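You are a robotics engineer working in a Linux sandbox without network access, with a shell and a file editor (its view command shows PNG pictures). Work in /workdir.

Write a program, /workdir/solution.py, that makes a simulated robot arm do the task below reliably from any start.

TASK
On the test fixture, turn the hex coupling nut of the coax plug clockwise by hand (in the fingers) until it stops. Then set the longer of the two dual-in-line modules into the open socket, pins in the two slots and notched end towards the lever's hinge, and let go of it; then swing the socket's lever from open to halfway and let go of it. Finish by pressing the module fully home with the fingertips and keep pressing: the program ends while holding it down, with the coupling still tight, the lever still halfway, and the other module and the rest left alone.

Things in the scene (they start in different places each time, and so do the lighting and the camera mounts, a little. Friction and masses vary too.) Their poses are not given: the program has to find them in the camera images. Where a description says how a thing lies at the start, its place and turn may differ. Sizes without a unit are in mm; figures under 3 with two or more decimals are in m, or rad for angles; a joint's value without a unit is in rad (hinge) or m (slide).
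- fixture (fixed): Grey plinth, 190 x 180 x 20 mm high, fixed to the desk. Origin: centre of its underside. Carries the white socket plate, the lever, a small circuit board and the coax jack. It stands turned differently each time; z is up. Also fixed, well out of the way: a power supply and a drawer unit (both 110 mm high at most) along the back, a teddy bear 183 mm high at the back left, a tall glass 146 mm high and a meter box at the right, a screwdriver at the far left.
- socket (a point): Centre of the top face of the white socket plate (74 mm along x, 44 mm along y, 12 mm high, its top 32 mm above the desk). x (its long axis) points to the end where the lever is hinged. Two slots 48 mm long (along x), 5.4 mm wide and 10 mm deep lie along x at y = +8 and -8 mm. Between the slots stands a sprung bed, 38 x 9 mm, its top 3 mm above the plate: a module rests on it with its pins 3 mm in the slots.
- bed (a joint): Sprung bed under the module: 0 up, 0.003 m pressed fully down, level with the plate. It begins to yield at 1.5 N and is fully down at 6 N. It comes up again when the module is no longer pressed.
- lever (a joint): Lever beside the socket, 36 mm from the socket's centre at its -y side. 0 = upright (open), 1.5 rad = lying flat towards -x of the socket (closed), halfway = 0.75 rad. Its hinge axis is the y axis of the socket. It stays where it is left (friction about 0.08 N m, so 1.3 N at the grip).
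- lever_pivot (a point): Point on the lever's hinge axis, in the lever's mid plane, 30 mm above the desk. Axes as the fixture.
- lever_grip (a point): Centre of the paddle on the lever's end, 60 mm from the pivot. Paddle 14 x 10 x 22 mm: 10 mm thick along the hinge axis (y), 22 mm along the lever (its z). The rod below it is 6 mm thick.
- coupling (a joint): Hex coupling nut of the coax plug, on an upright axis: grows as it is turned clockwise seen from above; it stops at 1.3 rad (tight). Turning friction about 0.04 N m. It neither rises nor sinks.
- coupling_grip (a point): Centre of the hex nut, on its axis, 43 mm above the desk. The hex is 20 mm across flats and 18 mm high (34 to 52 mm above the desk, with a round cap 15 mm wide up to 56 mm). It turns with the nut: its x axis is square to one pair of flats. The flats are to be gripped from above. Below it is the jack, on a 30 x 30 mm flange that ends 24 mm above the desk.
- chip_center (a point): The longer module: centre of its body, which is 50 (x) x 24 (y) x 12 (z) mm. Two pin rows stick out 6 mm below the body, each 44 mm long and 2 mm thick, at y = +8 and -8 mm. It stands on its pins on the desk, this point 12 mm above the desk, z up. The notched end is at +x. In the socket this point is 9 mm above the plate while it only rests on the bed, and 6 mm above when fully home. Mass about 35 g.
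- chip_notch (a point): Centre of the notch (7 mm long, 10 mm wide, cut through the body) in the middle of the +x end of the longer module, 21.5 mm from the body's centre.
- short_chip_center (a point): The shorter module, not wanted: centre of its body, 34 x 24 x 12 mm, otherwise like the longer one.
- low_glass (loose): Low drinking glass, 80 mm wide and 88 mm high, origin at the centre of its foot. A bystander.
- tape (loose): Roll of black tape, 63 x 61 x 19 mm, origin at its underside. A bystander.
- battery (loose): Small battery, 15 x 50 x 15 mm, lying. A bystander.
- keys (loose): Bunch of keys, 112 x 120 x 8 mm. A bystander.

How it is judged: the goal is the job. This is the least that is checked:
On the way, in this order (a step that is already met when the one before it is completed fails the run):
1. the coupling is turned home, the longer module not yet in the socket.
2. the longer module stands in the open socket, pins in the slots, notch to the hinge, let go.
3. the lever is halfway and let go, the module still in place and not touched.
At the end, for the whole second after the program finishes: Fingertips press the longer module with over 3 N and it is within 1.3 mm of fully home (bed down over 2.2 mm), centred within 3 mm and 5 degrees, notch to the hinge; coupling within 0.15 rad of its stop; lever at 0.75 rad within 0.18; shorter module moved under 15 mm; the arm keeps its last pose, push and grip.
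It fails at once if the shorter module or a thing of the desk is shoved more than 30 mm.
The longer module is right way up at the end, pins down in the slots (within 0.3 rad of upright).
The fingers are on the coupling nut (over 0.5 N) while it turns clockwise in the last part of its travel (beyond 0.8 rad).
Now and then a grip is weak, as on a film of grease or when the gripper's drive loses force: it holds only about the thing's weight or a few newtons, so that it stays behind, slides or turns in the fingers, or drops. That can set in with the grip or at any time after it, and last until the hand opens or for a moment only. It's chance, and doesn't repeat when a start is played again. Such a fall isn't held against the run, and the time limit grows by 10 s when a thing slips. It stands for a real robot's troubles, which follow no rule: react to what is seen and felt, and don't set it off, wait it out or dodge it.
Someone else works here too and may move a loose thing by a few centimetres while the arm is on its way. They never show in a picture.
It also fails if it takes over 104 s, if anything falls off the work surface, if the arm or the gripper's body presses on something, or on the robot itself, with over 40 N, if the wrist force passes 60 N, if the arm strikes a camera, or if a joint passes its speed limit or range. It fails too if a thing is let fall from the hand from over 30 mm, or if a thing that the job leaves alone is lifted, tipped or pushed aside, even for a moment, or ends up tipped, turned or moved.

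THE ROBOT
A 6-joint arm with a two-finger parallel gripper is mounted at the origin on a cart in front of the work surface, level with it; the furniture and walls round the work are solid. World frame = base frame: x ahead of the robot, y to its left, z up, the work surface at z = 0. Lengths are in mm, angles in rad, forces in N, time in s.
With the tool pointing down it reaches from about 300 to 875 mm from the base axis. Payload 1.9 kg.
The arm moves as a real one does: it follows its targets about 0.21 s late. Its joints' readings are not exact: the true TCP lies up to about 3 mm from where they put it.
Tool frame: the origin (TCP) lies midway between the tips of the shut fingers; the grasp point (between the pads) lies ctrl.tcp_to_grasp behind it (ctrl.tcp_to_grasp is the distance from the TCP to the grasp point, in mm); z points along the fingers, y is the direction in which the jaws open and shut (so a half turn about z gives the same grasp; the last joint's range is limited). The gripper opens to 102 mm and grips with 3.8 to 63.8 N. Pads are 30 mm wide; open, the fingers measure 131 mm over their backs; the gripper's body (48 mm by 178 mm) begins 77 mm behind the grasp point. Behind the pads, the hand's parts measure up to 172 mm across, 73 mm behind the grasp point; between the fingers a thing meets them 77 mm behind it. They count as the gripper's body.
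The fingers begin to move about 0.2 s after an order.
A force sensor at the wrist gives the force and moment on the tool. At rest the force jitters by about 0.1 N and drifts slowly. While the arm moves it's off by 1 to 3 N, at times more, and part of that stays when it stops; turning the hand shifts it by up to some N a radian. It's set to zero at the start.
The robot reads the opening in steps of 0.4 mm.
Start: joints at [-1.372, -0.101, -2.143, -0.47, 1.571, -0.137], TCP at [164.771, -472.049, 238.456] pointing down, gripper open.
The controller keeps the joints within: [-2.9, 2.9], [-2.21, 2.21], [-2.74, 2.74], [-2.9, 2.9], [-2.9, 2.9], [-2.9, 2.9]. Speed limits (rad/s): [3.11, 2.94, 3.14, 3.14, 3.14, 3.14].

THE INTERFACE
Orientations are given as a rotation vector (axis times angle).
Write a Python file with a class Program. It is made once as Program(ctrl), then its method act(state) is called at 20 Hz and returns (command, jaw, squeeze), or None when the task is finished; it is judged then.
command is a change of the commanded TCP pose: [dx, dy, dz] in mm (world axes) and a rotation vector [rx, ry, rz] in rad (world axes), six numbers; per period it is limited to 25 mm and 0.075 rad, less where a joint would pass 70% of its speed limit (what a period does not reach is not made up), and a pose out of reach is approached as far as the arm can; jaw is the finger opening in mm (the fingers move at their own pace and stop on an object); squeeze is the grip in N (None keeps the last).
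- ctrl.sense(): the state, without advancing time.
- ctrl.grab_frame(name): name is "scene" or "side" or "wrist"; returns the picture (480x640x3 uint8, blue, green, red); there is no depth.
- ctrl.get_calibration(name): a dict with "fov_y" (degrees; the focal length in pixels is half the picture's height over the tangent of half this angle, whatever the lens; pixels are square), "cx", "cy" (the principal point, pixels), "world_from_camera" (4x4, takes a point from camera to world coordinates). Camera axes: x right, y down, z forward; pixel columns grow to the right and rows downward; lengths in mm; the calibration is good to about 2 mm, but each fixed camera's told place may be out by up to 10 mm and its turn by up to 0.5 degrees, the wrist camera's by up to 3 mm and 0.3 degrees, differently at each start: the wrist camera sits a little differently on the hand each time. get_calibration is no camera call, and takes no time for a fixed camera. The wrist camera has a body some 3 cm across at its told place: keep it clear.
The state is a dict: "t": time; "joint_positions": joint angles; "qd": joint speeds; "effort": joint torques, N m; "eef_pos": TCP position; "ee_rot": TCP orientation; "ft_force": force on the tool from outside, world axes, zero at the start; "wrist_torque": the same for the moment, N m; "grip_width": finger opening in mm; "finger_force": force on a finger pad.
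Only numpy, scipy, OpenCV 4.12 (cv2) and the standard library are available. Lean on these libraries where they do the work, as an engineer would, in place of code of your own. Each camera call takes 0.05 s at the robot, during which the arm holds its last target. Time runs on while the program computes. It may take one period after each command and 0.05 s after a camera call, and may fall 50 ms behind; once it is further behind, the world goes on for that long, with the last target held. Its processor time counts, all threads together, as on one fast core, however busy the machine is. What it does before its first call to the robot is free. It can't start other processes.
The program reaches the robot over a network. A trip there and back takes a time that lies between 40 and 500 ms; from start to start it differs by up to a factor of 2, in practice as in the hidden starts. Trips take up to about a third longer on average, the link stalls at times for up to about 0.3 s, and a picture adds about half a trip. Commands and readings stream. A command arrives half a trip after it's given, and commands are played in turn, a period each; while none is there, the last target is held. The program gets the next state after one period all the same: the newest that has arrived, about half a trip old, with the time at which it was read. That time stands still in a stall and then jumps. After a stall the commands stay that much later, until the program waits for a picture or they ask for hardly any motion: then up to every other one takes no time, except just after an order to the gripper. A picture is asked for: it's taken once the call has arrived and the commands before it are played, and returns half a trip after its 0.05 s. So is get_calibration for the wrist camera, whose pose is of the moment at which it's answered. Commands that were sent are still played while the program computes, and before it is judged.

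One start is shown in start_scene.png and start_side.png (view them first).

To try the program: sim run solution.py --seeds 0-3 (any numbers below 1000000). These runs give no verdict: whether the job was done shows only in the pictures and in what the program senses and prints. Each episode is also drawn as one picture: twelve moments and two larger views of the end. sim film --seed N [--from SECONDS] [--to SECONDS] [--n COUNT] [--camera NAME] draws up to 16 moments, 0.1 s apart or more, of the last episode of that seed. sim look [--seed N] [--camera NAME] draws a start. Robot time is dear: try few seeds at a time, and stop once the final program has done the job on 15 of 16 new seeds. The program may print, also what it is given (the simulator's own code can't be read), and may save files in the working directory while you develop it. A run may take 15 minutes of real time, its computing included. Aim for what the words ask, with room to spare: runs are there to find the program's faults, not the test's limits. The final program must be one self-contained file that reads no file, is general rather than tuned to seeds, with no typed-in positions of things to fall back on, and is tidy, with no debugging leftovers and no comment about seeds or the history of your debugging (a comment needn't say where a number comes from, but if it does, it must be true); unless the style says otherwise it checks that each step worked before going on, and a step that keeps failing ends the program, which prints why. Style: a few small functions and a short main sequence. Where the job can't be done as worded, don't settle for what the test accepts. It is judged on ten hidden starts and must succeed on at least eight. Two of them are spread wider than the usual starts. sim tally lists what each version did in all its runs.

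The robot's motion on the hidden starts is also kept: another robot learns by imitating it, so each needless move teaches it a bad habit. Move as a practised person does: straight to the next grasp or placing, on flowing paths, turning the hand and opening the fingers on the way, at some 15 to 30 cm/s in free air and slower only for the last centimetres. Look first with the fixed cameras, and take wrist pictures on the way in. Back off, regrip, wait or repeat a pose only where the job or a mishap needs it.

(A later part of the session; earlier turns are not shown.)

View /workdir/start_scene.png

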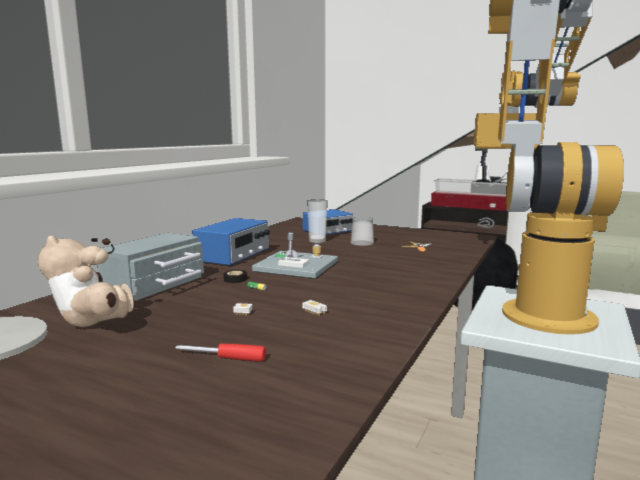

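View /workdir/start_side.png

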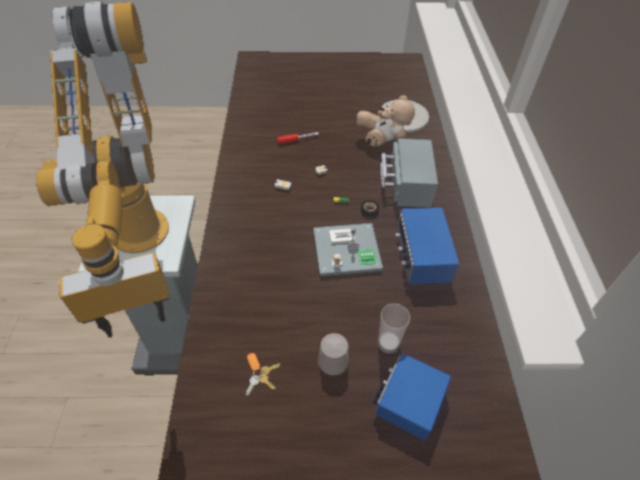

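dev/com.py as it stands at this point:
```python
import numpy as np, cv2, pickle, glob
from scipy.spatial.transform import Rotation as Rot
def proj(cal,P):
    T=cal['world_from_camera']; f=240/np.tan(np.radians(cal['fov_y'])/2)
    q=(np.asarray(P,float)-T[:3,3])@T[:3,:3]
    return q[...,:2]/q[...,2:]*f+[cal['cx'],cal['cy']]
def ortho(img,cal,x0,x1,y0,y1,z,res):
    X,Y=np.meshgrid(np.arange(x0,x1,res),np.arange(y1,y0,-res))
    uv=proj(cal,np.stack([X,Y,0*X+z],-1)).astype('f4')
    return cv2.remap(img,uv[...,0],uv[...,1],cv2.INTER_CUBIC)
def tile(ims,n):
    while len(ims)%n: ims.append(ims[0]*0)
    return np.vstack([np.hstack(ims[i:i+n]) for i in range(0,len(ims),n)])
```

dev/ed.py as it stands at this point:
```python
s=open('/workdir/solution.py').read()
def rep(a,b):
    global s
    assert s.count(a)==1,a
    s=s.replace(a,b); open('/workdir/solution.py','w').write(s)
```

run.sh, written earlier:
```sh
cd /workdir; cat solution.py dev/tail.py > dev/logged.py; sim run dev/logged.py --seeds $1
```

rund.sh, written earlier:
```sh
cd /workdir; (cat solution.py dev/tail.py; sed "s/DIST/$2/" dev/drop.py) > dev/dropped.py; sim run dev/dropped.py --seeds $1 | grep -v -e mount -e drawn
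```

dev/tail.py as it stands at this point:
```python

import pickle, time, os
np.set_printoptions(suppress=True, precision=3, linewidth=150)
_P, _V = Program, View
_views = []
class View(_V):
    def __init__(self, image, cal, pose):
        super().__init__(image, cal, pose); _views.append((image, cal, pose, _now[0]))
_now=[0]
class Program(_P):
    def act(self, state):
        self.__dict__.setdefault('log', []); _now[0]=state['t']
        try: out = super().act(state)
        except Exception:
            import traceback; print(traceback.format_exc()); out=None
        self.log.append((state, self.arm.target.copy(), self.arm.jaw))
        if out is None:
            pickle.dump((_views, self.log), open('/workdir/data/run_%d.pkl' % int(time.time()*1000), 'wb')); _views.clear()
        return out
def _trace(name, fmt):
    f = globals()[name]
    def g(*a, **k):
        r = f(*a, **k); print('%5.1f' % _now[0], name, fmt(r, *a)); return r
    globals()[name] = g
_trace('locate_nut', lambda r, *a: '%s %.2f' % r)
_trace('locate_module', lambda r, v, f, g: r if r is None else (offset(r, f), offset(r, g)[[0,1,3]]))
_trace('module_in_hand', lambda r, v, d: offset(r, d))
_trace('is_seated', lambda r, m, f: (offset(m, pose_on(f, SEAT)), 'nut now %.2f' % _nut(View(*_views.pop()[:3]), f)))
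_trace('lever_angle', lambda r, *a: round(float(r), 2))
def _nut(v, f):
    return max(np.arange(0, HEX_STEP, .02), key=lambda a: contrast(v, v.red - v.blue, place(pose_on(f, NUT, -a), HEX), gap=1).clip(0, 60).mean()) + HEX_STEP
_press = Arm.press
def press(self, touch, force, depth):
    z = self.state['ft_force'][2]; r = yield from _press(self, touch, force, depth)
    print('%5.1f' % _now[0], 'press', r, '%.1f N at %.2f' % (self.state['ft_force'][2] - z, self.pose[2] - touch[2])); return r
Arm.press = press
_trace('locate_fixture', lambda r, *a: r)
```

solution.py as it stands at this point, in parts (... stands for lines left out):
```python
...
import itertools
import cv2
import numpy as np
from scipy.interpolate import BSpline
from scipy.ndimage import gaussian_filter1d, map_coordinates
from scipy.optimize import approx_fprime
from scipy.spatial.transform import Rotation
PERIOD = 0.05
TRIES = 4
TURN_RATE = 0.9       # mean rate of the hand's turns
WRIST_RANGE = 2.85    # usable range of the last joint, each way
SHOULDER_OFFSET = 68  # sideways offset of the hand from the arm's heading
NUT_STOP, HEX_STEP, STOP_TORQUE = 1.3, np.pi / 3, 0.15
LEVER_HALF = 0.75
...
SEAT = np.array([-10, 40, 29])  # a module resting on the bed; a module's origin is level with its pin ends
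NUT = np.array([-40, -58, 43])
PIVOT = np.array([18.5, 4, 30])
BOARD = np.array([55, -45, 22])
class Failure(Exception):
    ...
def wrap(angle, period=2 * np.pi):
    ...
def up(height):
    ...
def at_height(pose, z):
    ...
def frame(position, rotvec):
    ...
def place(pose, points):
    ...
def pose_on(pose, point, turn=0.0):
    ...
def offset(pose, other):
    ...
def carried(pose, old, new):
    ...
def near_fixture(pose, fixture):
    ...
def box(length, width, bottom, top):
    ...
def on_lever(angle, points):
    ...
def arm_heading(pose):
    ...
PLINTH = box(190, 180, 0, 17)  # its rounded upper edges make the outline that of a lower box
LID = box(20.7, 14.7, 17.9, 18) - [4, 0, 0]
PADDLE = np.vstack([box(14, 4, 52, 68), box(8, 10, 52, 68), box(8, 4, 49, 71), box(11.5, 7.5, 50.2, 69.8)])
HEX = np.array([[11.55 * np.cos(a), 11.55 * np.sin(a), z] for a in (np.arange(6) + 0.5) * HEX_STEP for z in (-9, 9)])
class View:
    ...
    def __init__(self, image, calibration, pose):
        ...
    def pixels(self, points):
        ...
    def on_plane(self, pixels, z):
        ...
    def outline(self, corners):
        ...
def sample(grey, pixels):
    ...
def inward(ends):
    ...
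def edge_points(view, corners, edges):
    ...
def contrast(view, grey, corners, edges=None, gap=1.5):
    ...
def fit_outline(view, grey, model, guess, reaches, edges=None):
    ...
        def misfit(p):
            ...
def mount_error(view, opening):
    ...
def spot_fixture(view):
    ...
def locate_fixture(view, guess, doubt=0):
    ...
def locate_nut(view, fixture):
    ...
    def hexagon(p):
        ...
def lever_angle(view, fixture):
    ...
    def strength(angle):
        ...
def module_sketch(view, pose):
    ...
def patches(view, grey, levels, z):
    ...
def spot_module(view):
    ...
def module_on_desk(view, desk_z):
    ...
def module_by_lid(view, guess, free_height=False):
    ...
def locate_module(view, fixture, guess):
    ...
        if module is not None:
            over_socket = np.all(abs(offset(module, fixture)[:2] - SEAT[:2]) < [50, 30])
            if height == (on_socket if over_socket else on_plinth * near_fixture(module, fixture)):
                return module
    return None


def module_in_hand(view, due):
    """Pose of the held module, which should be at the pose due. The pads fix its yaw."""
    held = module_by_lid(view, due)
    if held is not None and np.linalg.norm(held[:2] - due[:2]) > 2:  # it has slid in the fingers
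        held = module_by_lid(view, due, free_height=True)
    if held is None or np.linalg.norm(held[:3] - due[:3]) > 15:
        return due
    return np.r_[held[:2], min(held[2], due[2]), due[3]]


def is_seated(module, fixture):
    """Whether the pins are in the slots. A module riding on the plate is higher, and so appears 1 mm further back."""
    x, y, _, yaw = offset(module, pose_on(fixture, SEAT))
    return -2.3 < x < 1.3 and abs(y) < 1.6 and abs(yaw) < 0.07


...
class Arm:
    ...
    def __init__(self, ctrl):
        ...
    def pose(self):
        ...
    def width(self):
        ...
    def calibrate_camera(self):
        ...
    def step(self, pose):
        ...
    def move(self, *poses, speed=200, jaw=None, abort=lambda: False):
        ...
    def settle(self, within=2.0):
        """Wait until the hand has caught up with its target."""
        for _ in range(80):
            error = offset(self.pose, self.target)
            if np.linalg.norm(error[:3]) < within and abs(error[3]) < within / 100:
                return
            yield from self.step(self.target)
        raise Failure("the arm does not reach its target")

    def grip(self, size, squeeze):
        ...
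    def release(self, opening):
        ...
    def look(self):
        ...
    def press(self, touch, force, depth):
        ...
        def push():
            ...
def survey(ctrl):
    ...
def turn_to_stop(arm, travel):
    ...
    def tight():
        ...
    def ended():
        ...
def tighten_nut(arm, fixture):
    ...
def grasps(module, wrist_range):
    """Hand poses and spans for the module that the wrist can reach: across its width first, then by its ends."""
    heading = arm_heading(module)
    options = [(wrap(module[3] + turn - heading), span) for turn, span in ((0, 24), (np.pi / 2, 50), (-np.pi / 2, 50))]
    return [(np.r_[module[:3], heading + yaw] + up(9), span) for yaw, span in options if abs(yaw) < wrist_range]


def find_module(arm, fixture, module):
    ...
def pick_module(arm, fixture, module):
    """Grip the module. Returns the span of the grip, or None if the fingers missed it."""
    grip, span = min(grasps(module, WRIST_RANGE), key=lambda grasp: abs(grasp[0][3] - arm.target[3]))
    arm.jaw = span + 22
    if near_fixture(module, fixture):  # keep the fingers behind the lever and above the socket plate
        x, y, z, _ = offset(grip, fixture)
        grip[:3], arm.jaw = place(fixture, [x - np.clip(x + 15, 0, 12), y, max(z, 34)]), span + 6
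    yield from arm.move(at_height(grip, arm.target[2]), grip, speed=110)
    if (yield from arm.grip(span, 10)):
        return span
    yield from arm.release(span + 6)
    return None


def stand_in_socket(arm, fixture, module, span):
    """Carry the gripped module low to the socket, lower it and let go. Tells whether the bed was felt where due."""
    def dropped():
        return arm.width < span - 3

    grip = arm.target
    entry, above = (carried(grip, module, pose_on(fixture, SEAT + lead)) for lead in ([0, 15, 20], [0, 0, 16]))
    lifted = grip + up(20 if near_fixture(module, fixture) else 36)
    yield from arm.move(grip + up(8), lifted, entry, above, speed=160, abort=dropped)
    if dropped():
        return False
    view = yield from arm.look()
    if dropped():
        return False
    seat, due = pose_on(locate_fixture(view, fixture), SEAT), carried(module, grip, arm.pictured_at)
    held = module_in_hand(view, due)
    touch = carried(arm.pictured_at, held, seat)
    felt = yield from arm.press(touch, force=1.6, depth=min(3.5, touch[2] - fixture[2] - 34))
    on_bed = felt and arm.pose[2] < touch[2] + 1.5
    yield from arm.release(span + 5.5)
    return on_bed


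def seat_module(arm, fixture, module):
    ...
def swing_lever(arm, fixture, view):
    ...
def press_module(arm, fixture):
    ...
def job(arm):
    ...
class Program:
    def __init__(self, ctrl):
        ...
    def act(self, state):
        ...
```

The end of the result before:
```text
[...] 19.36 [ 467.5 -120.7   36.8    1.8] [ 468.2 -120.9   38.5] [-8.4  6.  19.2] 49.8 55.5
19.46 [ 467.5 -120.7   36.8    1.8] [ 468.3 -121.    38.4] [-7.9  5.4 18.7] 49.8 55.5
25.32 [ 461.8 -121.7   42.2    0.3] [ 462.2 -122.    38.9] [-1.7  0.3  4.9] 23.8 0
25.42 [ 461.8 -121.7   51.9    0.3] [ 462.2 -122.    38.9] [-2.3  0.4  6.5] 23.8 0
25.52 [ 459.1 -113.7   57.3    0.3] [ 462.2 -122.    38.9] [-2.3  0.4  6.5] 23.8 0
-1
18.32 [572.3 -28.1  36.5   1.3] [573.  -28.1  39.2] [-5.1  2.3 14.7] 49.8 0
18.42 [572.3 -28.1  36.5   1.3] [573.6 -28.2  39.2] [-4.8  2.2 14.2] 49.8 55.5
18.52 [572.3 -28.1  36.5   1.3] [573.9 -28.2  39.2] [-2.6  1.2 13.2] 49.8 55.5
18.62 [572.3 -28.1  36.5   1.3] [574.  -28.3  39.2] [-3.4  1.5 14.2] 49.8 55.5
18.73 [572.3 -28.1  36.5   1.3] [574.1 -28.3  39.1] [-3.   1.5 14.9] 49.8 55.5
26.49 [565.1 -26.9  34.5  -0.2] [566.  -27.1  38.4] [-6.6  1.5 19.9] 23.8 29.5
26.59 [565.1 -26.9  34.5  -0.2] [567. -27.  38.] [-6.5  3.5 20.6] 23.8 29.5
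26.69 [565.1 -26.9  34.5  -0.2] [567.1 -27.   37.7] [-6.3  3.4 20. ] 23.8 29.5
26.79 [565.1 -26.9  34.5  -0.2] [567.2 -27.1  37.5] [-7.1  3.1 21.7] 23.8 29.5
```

```bash
cd /workdir; cat > dev/t7.py <<'E'
from com import *
import sys; sys.path.insert(0,'/workdir')
import solution as S
np.set_printoptions(suppress=True,precision=2,linewidth=190)
ims=[]
for f in sorted(glob.glob('data/run_*'))[-2:]:
    V,L=pickle.load(open(f,'rb')); W=[S.View(*v[:3]) for v in V]
    fx=S.locate_fixture(W[2],S.spot_fixture(W[1]),48)
    for v,vv in zip(W[4:],V[4:]):
        if v.pose[2,3]<235 and len(ims)<4 and (vv[3]<19 or len(ims)>=2):
            g=np.minimum(v.blue,130)
            r,q1=S.fit_outline(v,g,lambda p:S.place(p,S.PLINTH),fx,(6,)); p,q=S.fit_outline(v,v.blue,lambda p:S.place(p,S.PLINTH),r,(2,2)); print(vv[3],r-fx,q1,p-fx,q)
            im=cv2.resize(vv[0],None,fx=1.5,fy=1.5)
            for P,c in((S.place(fx,S.PLINTH),(0,255,0)),(S.place(p,S.PLINTH),(0,0,255))):
                u=((v.pixels(P)+.5)*1.5-.5).round().astype(int)
                for a,b in v.outline(P): cv2.line(im,u[a].tolist(),u[b].tolist(),c)
            ims.append(im)
cv2.imwrite('pics/a.png',tile(ims,2))
E
python3 dev/t7.py
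```

View /workdir/pics/a.png

```text
17.9583 [-0.2  -1.17  1.67 -0.  ] 0.5380116959064327 [ 0.39 -2.95  1.19  0.  ] 0.52046783625731
17.0833 [-0.55 -2.46  1.48  0.  ] 0.5321637426900585 [-0.78 -3.28  0.9   0.  ] 0.543859649122807
25.1417 [-1.37 -3.11 -0.87  0.  ] 0.68125 [-1.5  -3.14 -1.38 -0.  ] 0.6875
31.85 [-0.87 -2.47 -0.41 -0.  ] 0.68125 [-1.06 -2.48 -0.91 -0.  ] 0.6875
```

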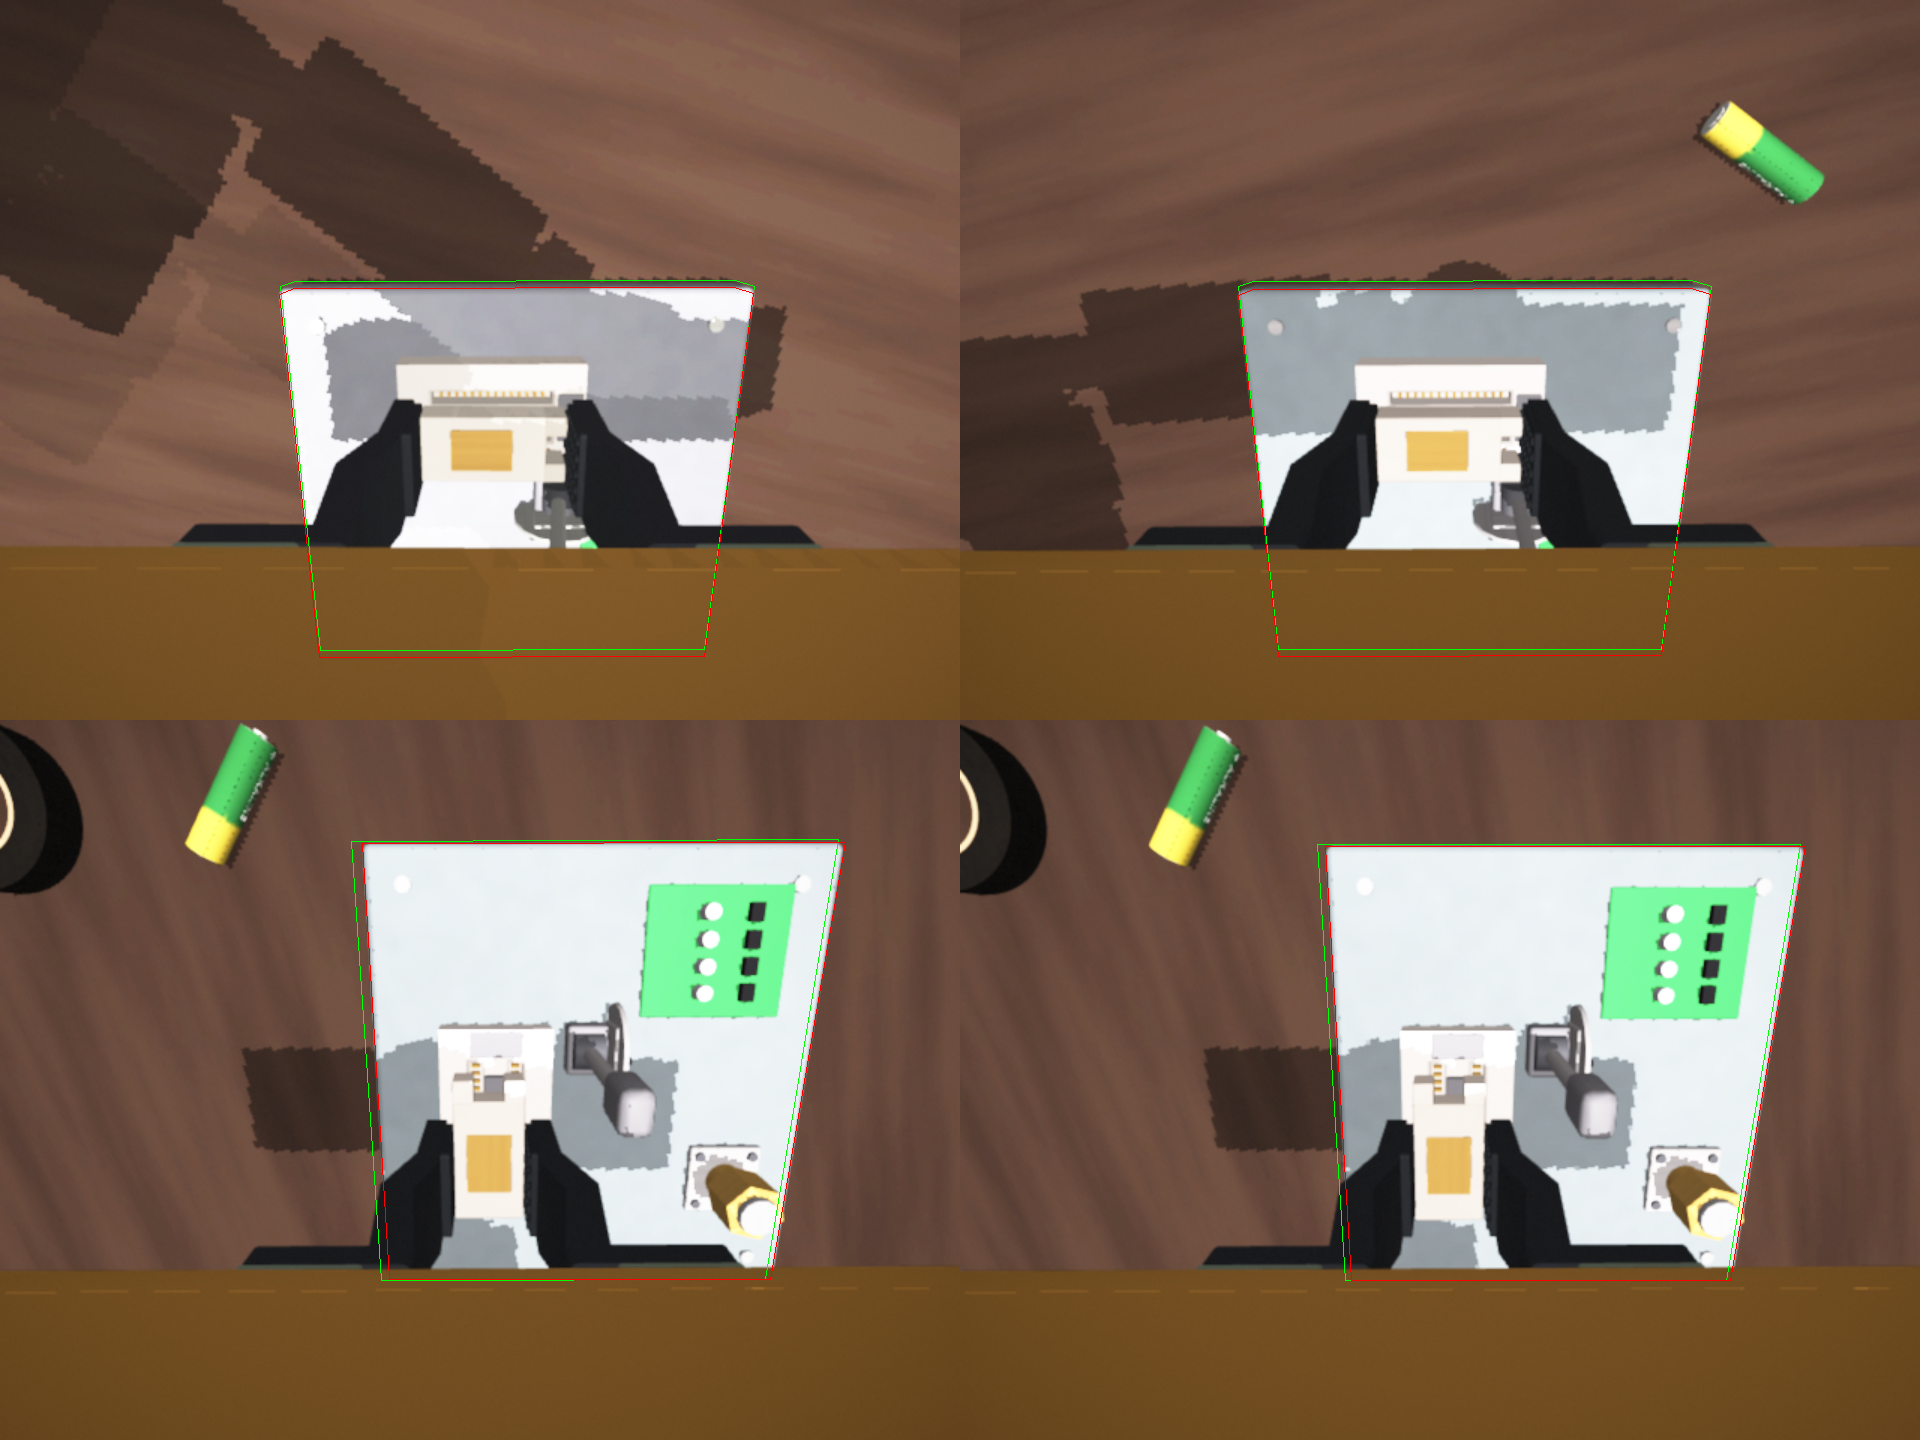

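```bash
cd /workdir; cat > dev/e14.py <<'E'
import ed
from ed import rep
rep('''    """Hand poses and spans for the module that the wrist can reach: across its width first, then by its ends."""
''','''    """Hand poses and spans for the module that the wrist can reach: across its width first, then by its ends.

    Both bring the wrist camera over the plinth at the socket; from outside, its side wall spoils the outline.
    """
''')
rep("((0, 24), (np.pi / 2, 50), (-np.pi / 2, 50))","((0, 24), (-np.pi / 2, 50))")
rep('''        """Wait until the hand has caught up with its target."""''','''        """Wait until the hand has caught up with its target and is nearly still."""''')
rep('''            error = offset(self.pose, self.target)
            if np.linalg.norm(error[:3]) < within and abs(error[3]) < within / 100:''','''            error, still = offset(self.pose, self.target), np.all(abs(self.state["qd"][:3]) < 0.04)
            if still and np.linalg.norm(error[:3]) < within and abs(error[3]) < within / 100:''')
rep('''    lifted = grip + up(20 if near_fixture(module, fixture) else 36)
    yield from arm.move(grip + up(8), lifted, entry, above, speed=160, abort=dropped)
''','''    via = [at_height(grip, above[2])] if near_fixture(module, fixture) else [grip + up(8), grip + up(36), entry]
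    yield from arm.move(*via, above, speed=160, abort=dropped)
''')
E
python3 dev/e14.py; awk 'length>120' solution.py; for s in 200 214; do sh dev/run.sh $s | grep -v drawn; done; sh dev/rund.sh 19 [4]
```

```text
seed 200: ran (33.17 s, 0.17 s of it while the program computed)
  peaks (forces smoothed over 0.04 s; joint_speed as a share of its limit): {'wrist_N': 10.64, 'joint_speed': 0.41}
  printed:
      4.0 locate_fixture [573.435 -66.324  -2.08   -0.23 ]
      4.0 locate_nut [-39.596 -58.228  43.   ] 0.15
     11.8 locate_module (array([-164.759,  171.455,    0.   ,   -3.037]), array([ 6.401, 14.998,  0.007]))
     18.1 locate_fixture [573.714 -67.197  -1.123  -0.232]
     18.1 module_in_hand [ 0.144 -0.184  0.     0.   ]
     20.2 press False 1.2 N at -2.65
     23.1 locate_fixture [573.436 -66.873  -1.556  -0.231]
     23.1 is_seated (array([ 0.371, -0.173,  0.   ,  0.001]), 'nut now 1.29')
     23.1 lever_angle 0.01
     28.6 lever_angle 0.75
     31.7 press True 8.5 N at -2.95
    Done: holding the module down.
1 run
seed 214: ran (32.82 s, 0.16 s of it while the program computed)
  peaks (forces smoothed over 0.04 s; joint_speed as a share of its limit): {'wrist_N': 26.78, 'joint_speed': 0.42}; upsets: ['chip was moved 24 mm at 10.5 s']
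  printed:
      3.5 locate_fixture [ 487.217 -153.772   -2.078    0.271]
      3.5 locate_nut [-39.687 -58.191  43.   ] 0.28
     12.0 locate_module (array([146.996, 426.083,   0.   ,  -2.788]), array([15.73 , 42.433,  0.01 ]))
     18.7 locate_fixture [ 486.722 -153.814   -1.353    0.27 ]
     18.7 module_in_hand [ 0.253 -0.441  0.     0.   ]
     20.3 press True 2.2 N at -0.41
     23.3 locate_fixture [ 486.393 -154.283   -1.455    0.272]
     23.3 is_seated (array([ 0.362,  0.249,  0.   , -0.004]), 'nut now 1.25')
     23.3 lever_angle 0.12
     28.4 lever_angle 0.75
     31.3 press True 8.6 N at -2.96
    Done: holding the module down.
1 run
seed 19: ran (36.13 s, 0.4 s of it while the program computed)
  peaks (forces smoothed over 0.04 s; joint_speed as a share of its limit): {'wrist_N': 9.91, 'joint_speed': 0.41}
  printed:
      3.0 locate_fixture [ 514.895 -157.627   -1.755   -0.322]
      6.7 locate_module (array([-207.643,  393.33 ,    0.   ,   -2.192]), array([ 5.184, -2.351, -0.011]))
    DROP 4 13.2667
     16.6 locate_fixture [ 513.715 -157.77    -1.681   -0.32 ]
     16.6 is_seated (array([-0.09 ,  7.925,  0.   ,  0.094]), 'nut now 1.23')
    The module slipped or missed the slots; fetching it again.
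     17.6 locate_module (array([-9.711, 47.375, 30.5  ,  0.085]), array([-0.708,  6.706,  0.086]))
     20.4 locate_fixture [ 513.682 -157.813   -1.168   -0.324]
     20.4 module_in_hand [-0.12   1.762  0.     0.   ]
     21.5 press True 5.1 N at 1.89
     23.0 locate_fixture [ 514.12  -157.863   -1.011   -0.321]
     23.0 is_seated (array([-0.39 ,  7.755,  0.   , -0.028]), 'nut now 1.23')
    The module slipped or missed the slots; fetching it again.
     24.0 locate_module (array([-10.221,  47.206,  30.5  ,  -0.035]), array([-0.548,  9.017, -0.032]))
     28.1 locate_fixture [ 514.042 -157.842   -1.093   -0.321]
     28.1 is_seated (array([ 0.138, 12.799,  0.   , -0.048]), 'nut now 1.23')
    The module slipped or missed the slots; fetching it again.
     29.1 locate_module (array([-9.681, 52.085, 30.5  , -0.051]), array([ 0.307, 12.046, -0.05 ]))
     32.0 locate_fixture [ 513.969 -157.868   -1.231   -0.318]
     32.0 module_in_hand [-0.181  1.039  0.     0.   ]
     33.0 press True 4.1 N at 3.25
     34.5 locate_fixture [ 514.005 -157.868   -1.139   -0.321]
     34.5 is_seated (array([ 1.575,  0.229,  0.   , -0.001]), 'nut now 1.21')
    The module slipped or missed the slots; fetching it again.
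    Stopped: the module cannot be stood in the socket
1 run
```

```bash
cd /workdir; cat > dev/e15.py <<'E'
import ed
from ed import rep
i=ed.s.index("def module_in_hand"); j=ed.s.index("def is_seated")
rep(ed.s[i:j],'''def module_in_hand(view, hand, due):
    """Pose of the held module's pins, which should be at the pose due. The pads fix its yaw."""
    held = module_by_lid(view, due)
    if held is not None and abs(offset(held, hand) - offset(due, hand))[0] > 2:  # it has slid along the pads
        held = module_by_lid(view, due, free_height=True)
    if held is None or np.linalg.norm(held[:3] - due[:3]) > 15:
        return due
    x, y, z, _ = offset(held, hand)
    if abs(y) > 0.8:  # a lid off the middle of the jaws means a tilt, which swings the pins the other way
        y *= -1.5
    return np.r_[place(hand, [x, y, min(z, due[2] - hand[2])]), due[3]]


''')
rep("module_in_hand(view, due)\n","module_in_hand(view, arm.pictured_at, due)\n")
rep('''        x, y, z, _ = offset(grip, fixture)
        grip[:3], arm.jaw = place(fixture, [x - np.clip(x + 15, 0, 12), y, max(z, 34)]), span + 6
''','''        x, _, z, _ = offset(grip, fixture)
        grip, arm.jaw = pose_on(grip, [-np.clip(x + 15, 0, 12), 0, max(34 - z, 0)]), span + 6
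''')
rep("TRIES = 4","TRIES = 5")
rep("via = [at_height(grip, above[2])] if","via = [at_height(grip, above[2] + 6)] if")
E
python3 dev/e15.py; sed -i "s/lambda r, v, d: offset(r, d)/lambda r, v, h, d: offset(r, d)/; /_trace('locate_fixture'/d" dev/tail.py; sh dev/rund.sh 18-19 [4]; sh dev/rund.sh 27 [4]
```

```text
seed 18: ran (20.88 s, 0.65 s of it while the program computed)
  peaks (forces smoothed over 0.04 s; joint_speed as a share of its limit): {'wrist_N': 2.88, 'joint_speed': 0.28}; upsets: ['chip was moved 35 mm at 4.7 s']
  printed:
      6.0 locate_module (array([-74.086, 291.115,   0.   ,  -0.444]), array([24.282, 19.741, -0.015]))
    DROP 4 10.1
     12.0 is_seated (array([-1.258,  7.932,  0.   , -0.001]), 'nut now 1.15')
    The module slipped or missed the slots; fetching it again.
     13.0 locate_module (array([-11.022,  47.373,  30.5  ,  -0.008]), array([-1.259,  6.513, -0.009]))
     15.9 module_in_hand [ 0.28  -1.935  0.     0.   ]
     17.7 press True 2.0 N at -1.80
     19.2 is_seated (array([1.074, 0.414, 0.   , 0.009]), 'nut now 1.17')
    Stopped: seated, test over
seed 19: ran (31.68 s, 0.38 s of it while the program computed)
  peaks (forces smoothed over 0.04 s; joint_speed as a share of its limit): {'wrist_N': 4.0, 'joint_speed': 0.41}
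  printed:
      6.8 locate_module (array([-207.585,  393.302,    0.   ,   -2.191]), array([ 5.2  , -2.33 , -0.011]))
    DROP 4 13.3083
     16.5 is_seated (array([-0.213,  7.985,  0.   ,  0.079]), 'nut now 1.25')
    The module slipped or missed the slots; fetching it again.
     17.5 locate_module (array([-9.872, 47.454, 30.5  ,  0.076]), array([-0.777,  6.702,  0.076]))
     20.3 module_in_hand [-0.116 -1.971  0.     0.   ]
     21.9 press True 1.7 N at -0.64
     23.4 is_seated (array([ 1.169,  1.657,  0.   , -0.002]), 'nut now 1.21')
    The module slipped or missed the slots; fetching it again.
     24.4 locate_module (array([-8.661, 41.417, 30.5  , -0.003]), array([ 1.526, -0.635, -0.   ]))
     27.4 module_in_hand [0.583 0.255 0.    0.   ]
     28.5 press True 3.5 N at 1.34
     30.0 is_seated (array([-0.839, -0.252,  0.   , -0.004]), 'nut now 1.21')
    Stopped: seated, test over
2 run
seed 27: ran (24.22 s, 0.26 s of it while the program computed)
  peaks (forces smoothed over 0.04 s; joint_speed as a share of its limit): {'wrist_N': 2.92, 'joint_speed': 0.3}; upsets: ['chip was moved 32 mm at 5.5 s']
  printed:
      7.1 locate_module (array([-172.856,  538.172,    0.   ,   -0.715]), array([-29.281, -16.783,   0.01 ]))
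    DROP 4 12.7417
     14.7 is_seated (array([-1.208,  6.356,  0.   , -0.013]), 'nut now 1.23')
    The module slipped or missed the slots; fetching it again.
     15.8 locate_module (array([-10.881,  46.016,  30.5  ,  -0.005]), array([-1.413,  5.204, -0.005]))
     18.9 module_in_hand [ 0.268 -2.047  0.     0.   ]
     20.9 press True 2.3 N at -2.15
     22.5 is_seated (array([ 0.66 ,  0.561,  0.   , -0.001]), 'nut now 1.17')
    Stopped: seated, test over
1 run
```

```bash
cd /workdir; sim run solution.py --seeds 300-307 | grep -v -e drawn -e printed
```

```text
seed 300: ran (27.45 s, 0.44 s of it while the program computed)
  peaks (forces smoothed over 0.04 s; joint_speed as a share of its limit): {'wrist_N': 13.55, 'joint_speed': 0.38}; upsets: ['chip was moved 15 mm at 9.4 s']
    Done: holding the module down.
seed 301: ran (28.06 s, 0.47 s of it while the program computed)
  peaks (forces smoothed over 0.04 s; joint_speed as a share of its limit): {'wrist_N': 20.51, 'joint_speed': 0.39}; upsets: ['chip was moved 23 mm at 9.8 s']
    Done: holding the module down.
seed 302: ran (27.94 s, 0.22 s of it while the program computed)
  peaks (forces smoothed over 0.04 s; joint_speed as a share of its limit): {'wrist_N': 13.24, 'joint_speed': 0.46}; upsets: ['chip was moved 35 mm at 9.4 s']
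    Done: holding the module down.
seed 303: ran (27.22 s, 0.27 s of it while the program computed)
  peaks (forces smoothed over 0.04 s; joint_speed as a share of its limit): {'wrist_N': 10.69, 'joint_speed': 0.5}
    Done: holding the module down.
seed 304: ran (28.56 s, 0.36 s of it while the program computed)
  peaks (forces smoothed over 0.04 s; joint_speed as a share of its limit): {'wrist_N': 9.5, 'joint_speed': 0.4}
    Done: holding the module down.
seed 305: ran (31.87 s, 0.23 s of it while the program computed)
  peaks (forces smoothed over 0.04 s; joint_speed as a share of its limit): {'wrist_N': 10.7, 'joint_speed': 0.41}; upsets: ['chip was moved 32 mm at 9.9 s']
    Done: holding the module down.
seed 306: ran (29.45 s, 0.2 s of it while the program computed)
  peaks (forces smoothed over 0.04 s; joint_speed as a share of its limit): {'wrist_N': 12.84, 'joint_speed': 0.56}; upsets: ['chip was moved 31 mm at 9.4 s']
    Done: holding the module down.
seed 307: ran (31.79 s, 0.42 s of it while the program computed)
  peaks (forces smoothed over 0.04 s; joint_speed as a share of its limit): {'wrist_N': 9.38, 'joint_speed': 0.41}
    Done: holding the module down.
8 run
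```

```bash
cd /workdir; sim run solution.py --seeds 308-315 | grep -v -e drawn -e printed; python3 - <<'E'
import sys,glob,cv2; sys.path.insert(0,'dev')
from com import *
ims=[]
for s in range(300,316):
    im=cv2.imread(sorted(glob.glob('pics/film_*_%d.png'%s))[-1])
    ims.append(np.hstack([im[790:1040,200:450],cv2.resize(im[770:1070,780:1030],(208,250))]))
cv2.imwrite('pics/a.png',tile(ims,4))
E
sim tally | tail -1; grep -n "print\|open(" solution.py; awk 'length>120' solution.py
```

View /workdir/pics/a.png

```text
seed 308: ran (27.19 s, 0.33 s of it while the program computed)
  peaks (forces smoothed over 0.04 s; joint_speed as a share of its limit): {'wrist_N': 10.81, 'joint_speed': 0.46}; upsets: ['chip was moved 21 mm at 3.2 s']
    Done: holding the module down.
seed 309: ran (29.48 s, 0.23 s of it while the program computed)
  peaks (forces smoothed over 0.04 s; joint_speed as a share of its limit): {'wrist_N': 18.24, 'joint_speed': 0.39}
    Done: holding the module down.
seed 310: ran (27.31 s, 0.34 s of it while the program computed)
  peaks (forces smoothed over 0.04 s; joint_speed as a share of its limit): {'wrist_N': 11.46, 'joint_speed': 0.39}
    Done: holding the module down.
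seed 311: ran (29.24 s, 0.23 s of it while the program computed)
  peaks (forces smoothed over 0.04 s; joint_speed as a share of its limit): {'wrist_N': 10.34, 'joint_speed': 0.39}
    Done: holding the module down.
seed 312: ran (29.79 s, 0.12 s of it while the program computed)
  peaks (forces smoothed over 0.04 s; joint_speed as a share of its limit): {'wrist_N': 10.4, 'joint_speed': 0.38}; upsets: ['chip was moved 31 mm at 10.2 s']
    Done: holding the module down.
seed 313: ran (27.67 s, 0.12 s of it while the program computed)
  peaks (forces smoothed over 0.04 s; joint_speed as a share of its limit): {'wrist_N': 10.26, 'joint_speed': 0.52}; upsets: ['chip was moved 16 mm at 9.0 s']
    Done: holding the module down.
seed 314: ran (27.03 s, 0.25 s of it while the program computed)
  peaks (forces smoothed over 0.04 s; joint_speed as a share of its limit): {'wrist_N': 13.46, 'joint_speed': 0.53}; upsets: ['chip was moved 18 mm at 9.1 s']
    Done: holding the module down.
seed 315: ran (27.82 s, 0.23 s of it while the program computed)
  peaks (forces smoothed over 0.04 s; joint_speed as a share of its limit): {'wrist_N': 14.54, 'joint_speed': 0.54}
    Done: holding the module down.
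8 run
version 26, solution.py as it stands: 16 runs, on seeds 300-315; peak wrist force 20 N, highest fall 1 mm, largest shift of a thing to be left alone 0 mm
491:        print("The nut slipped in the fingers; gripping it again.")
577:        print("The module slipped or missed the slots; fetching it again.")
597:        print("The lever is not halfway; gripping it again.")
615:    print("Done: holding the module down.")
628:            print("Stopped:", reason)
```

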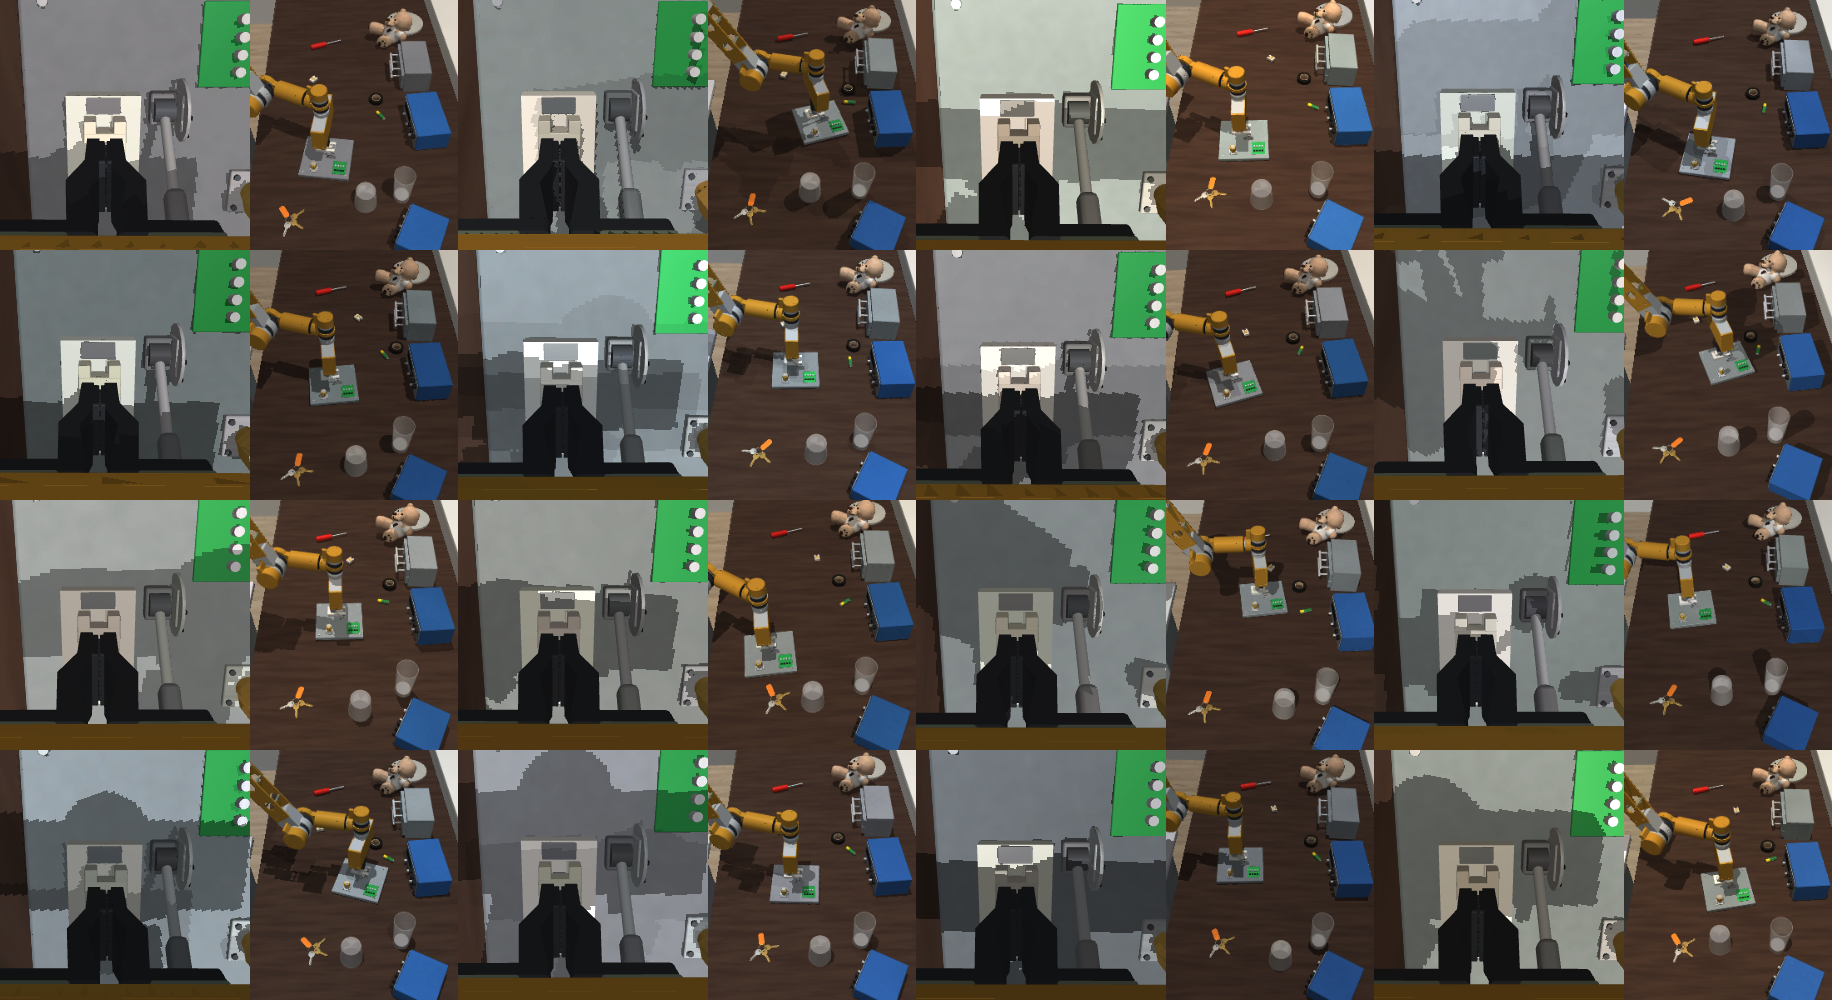

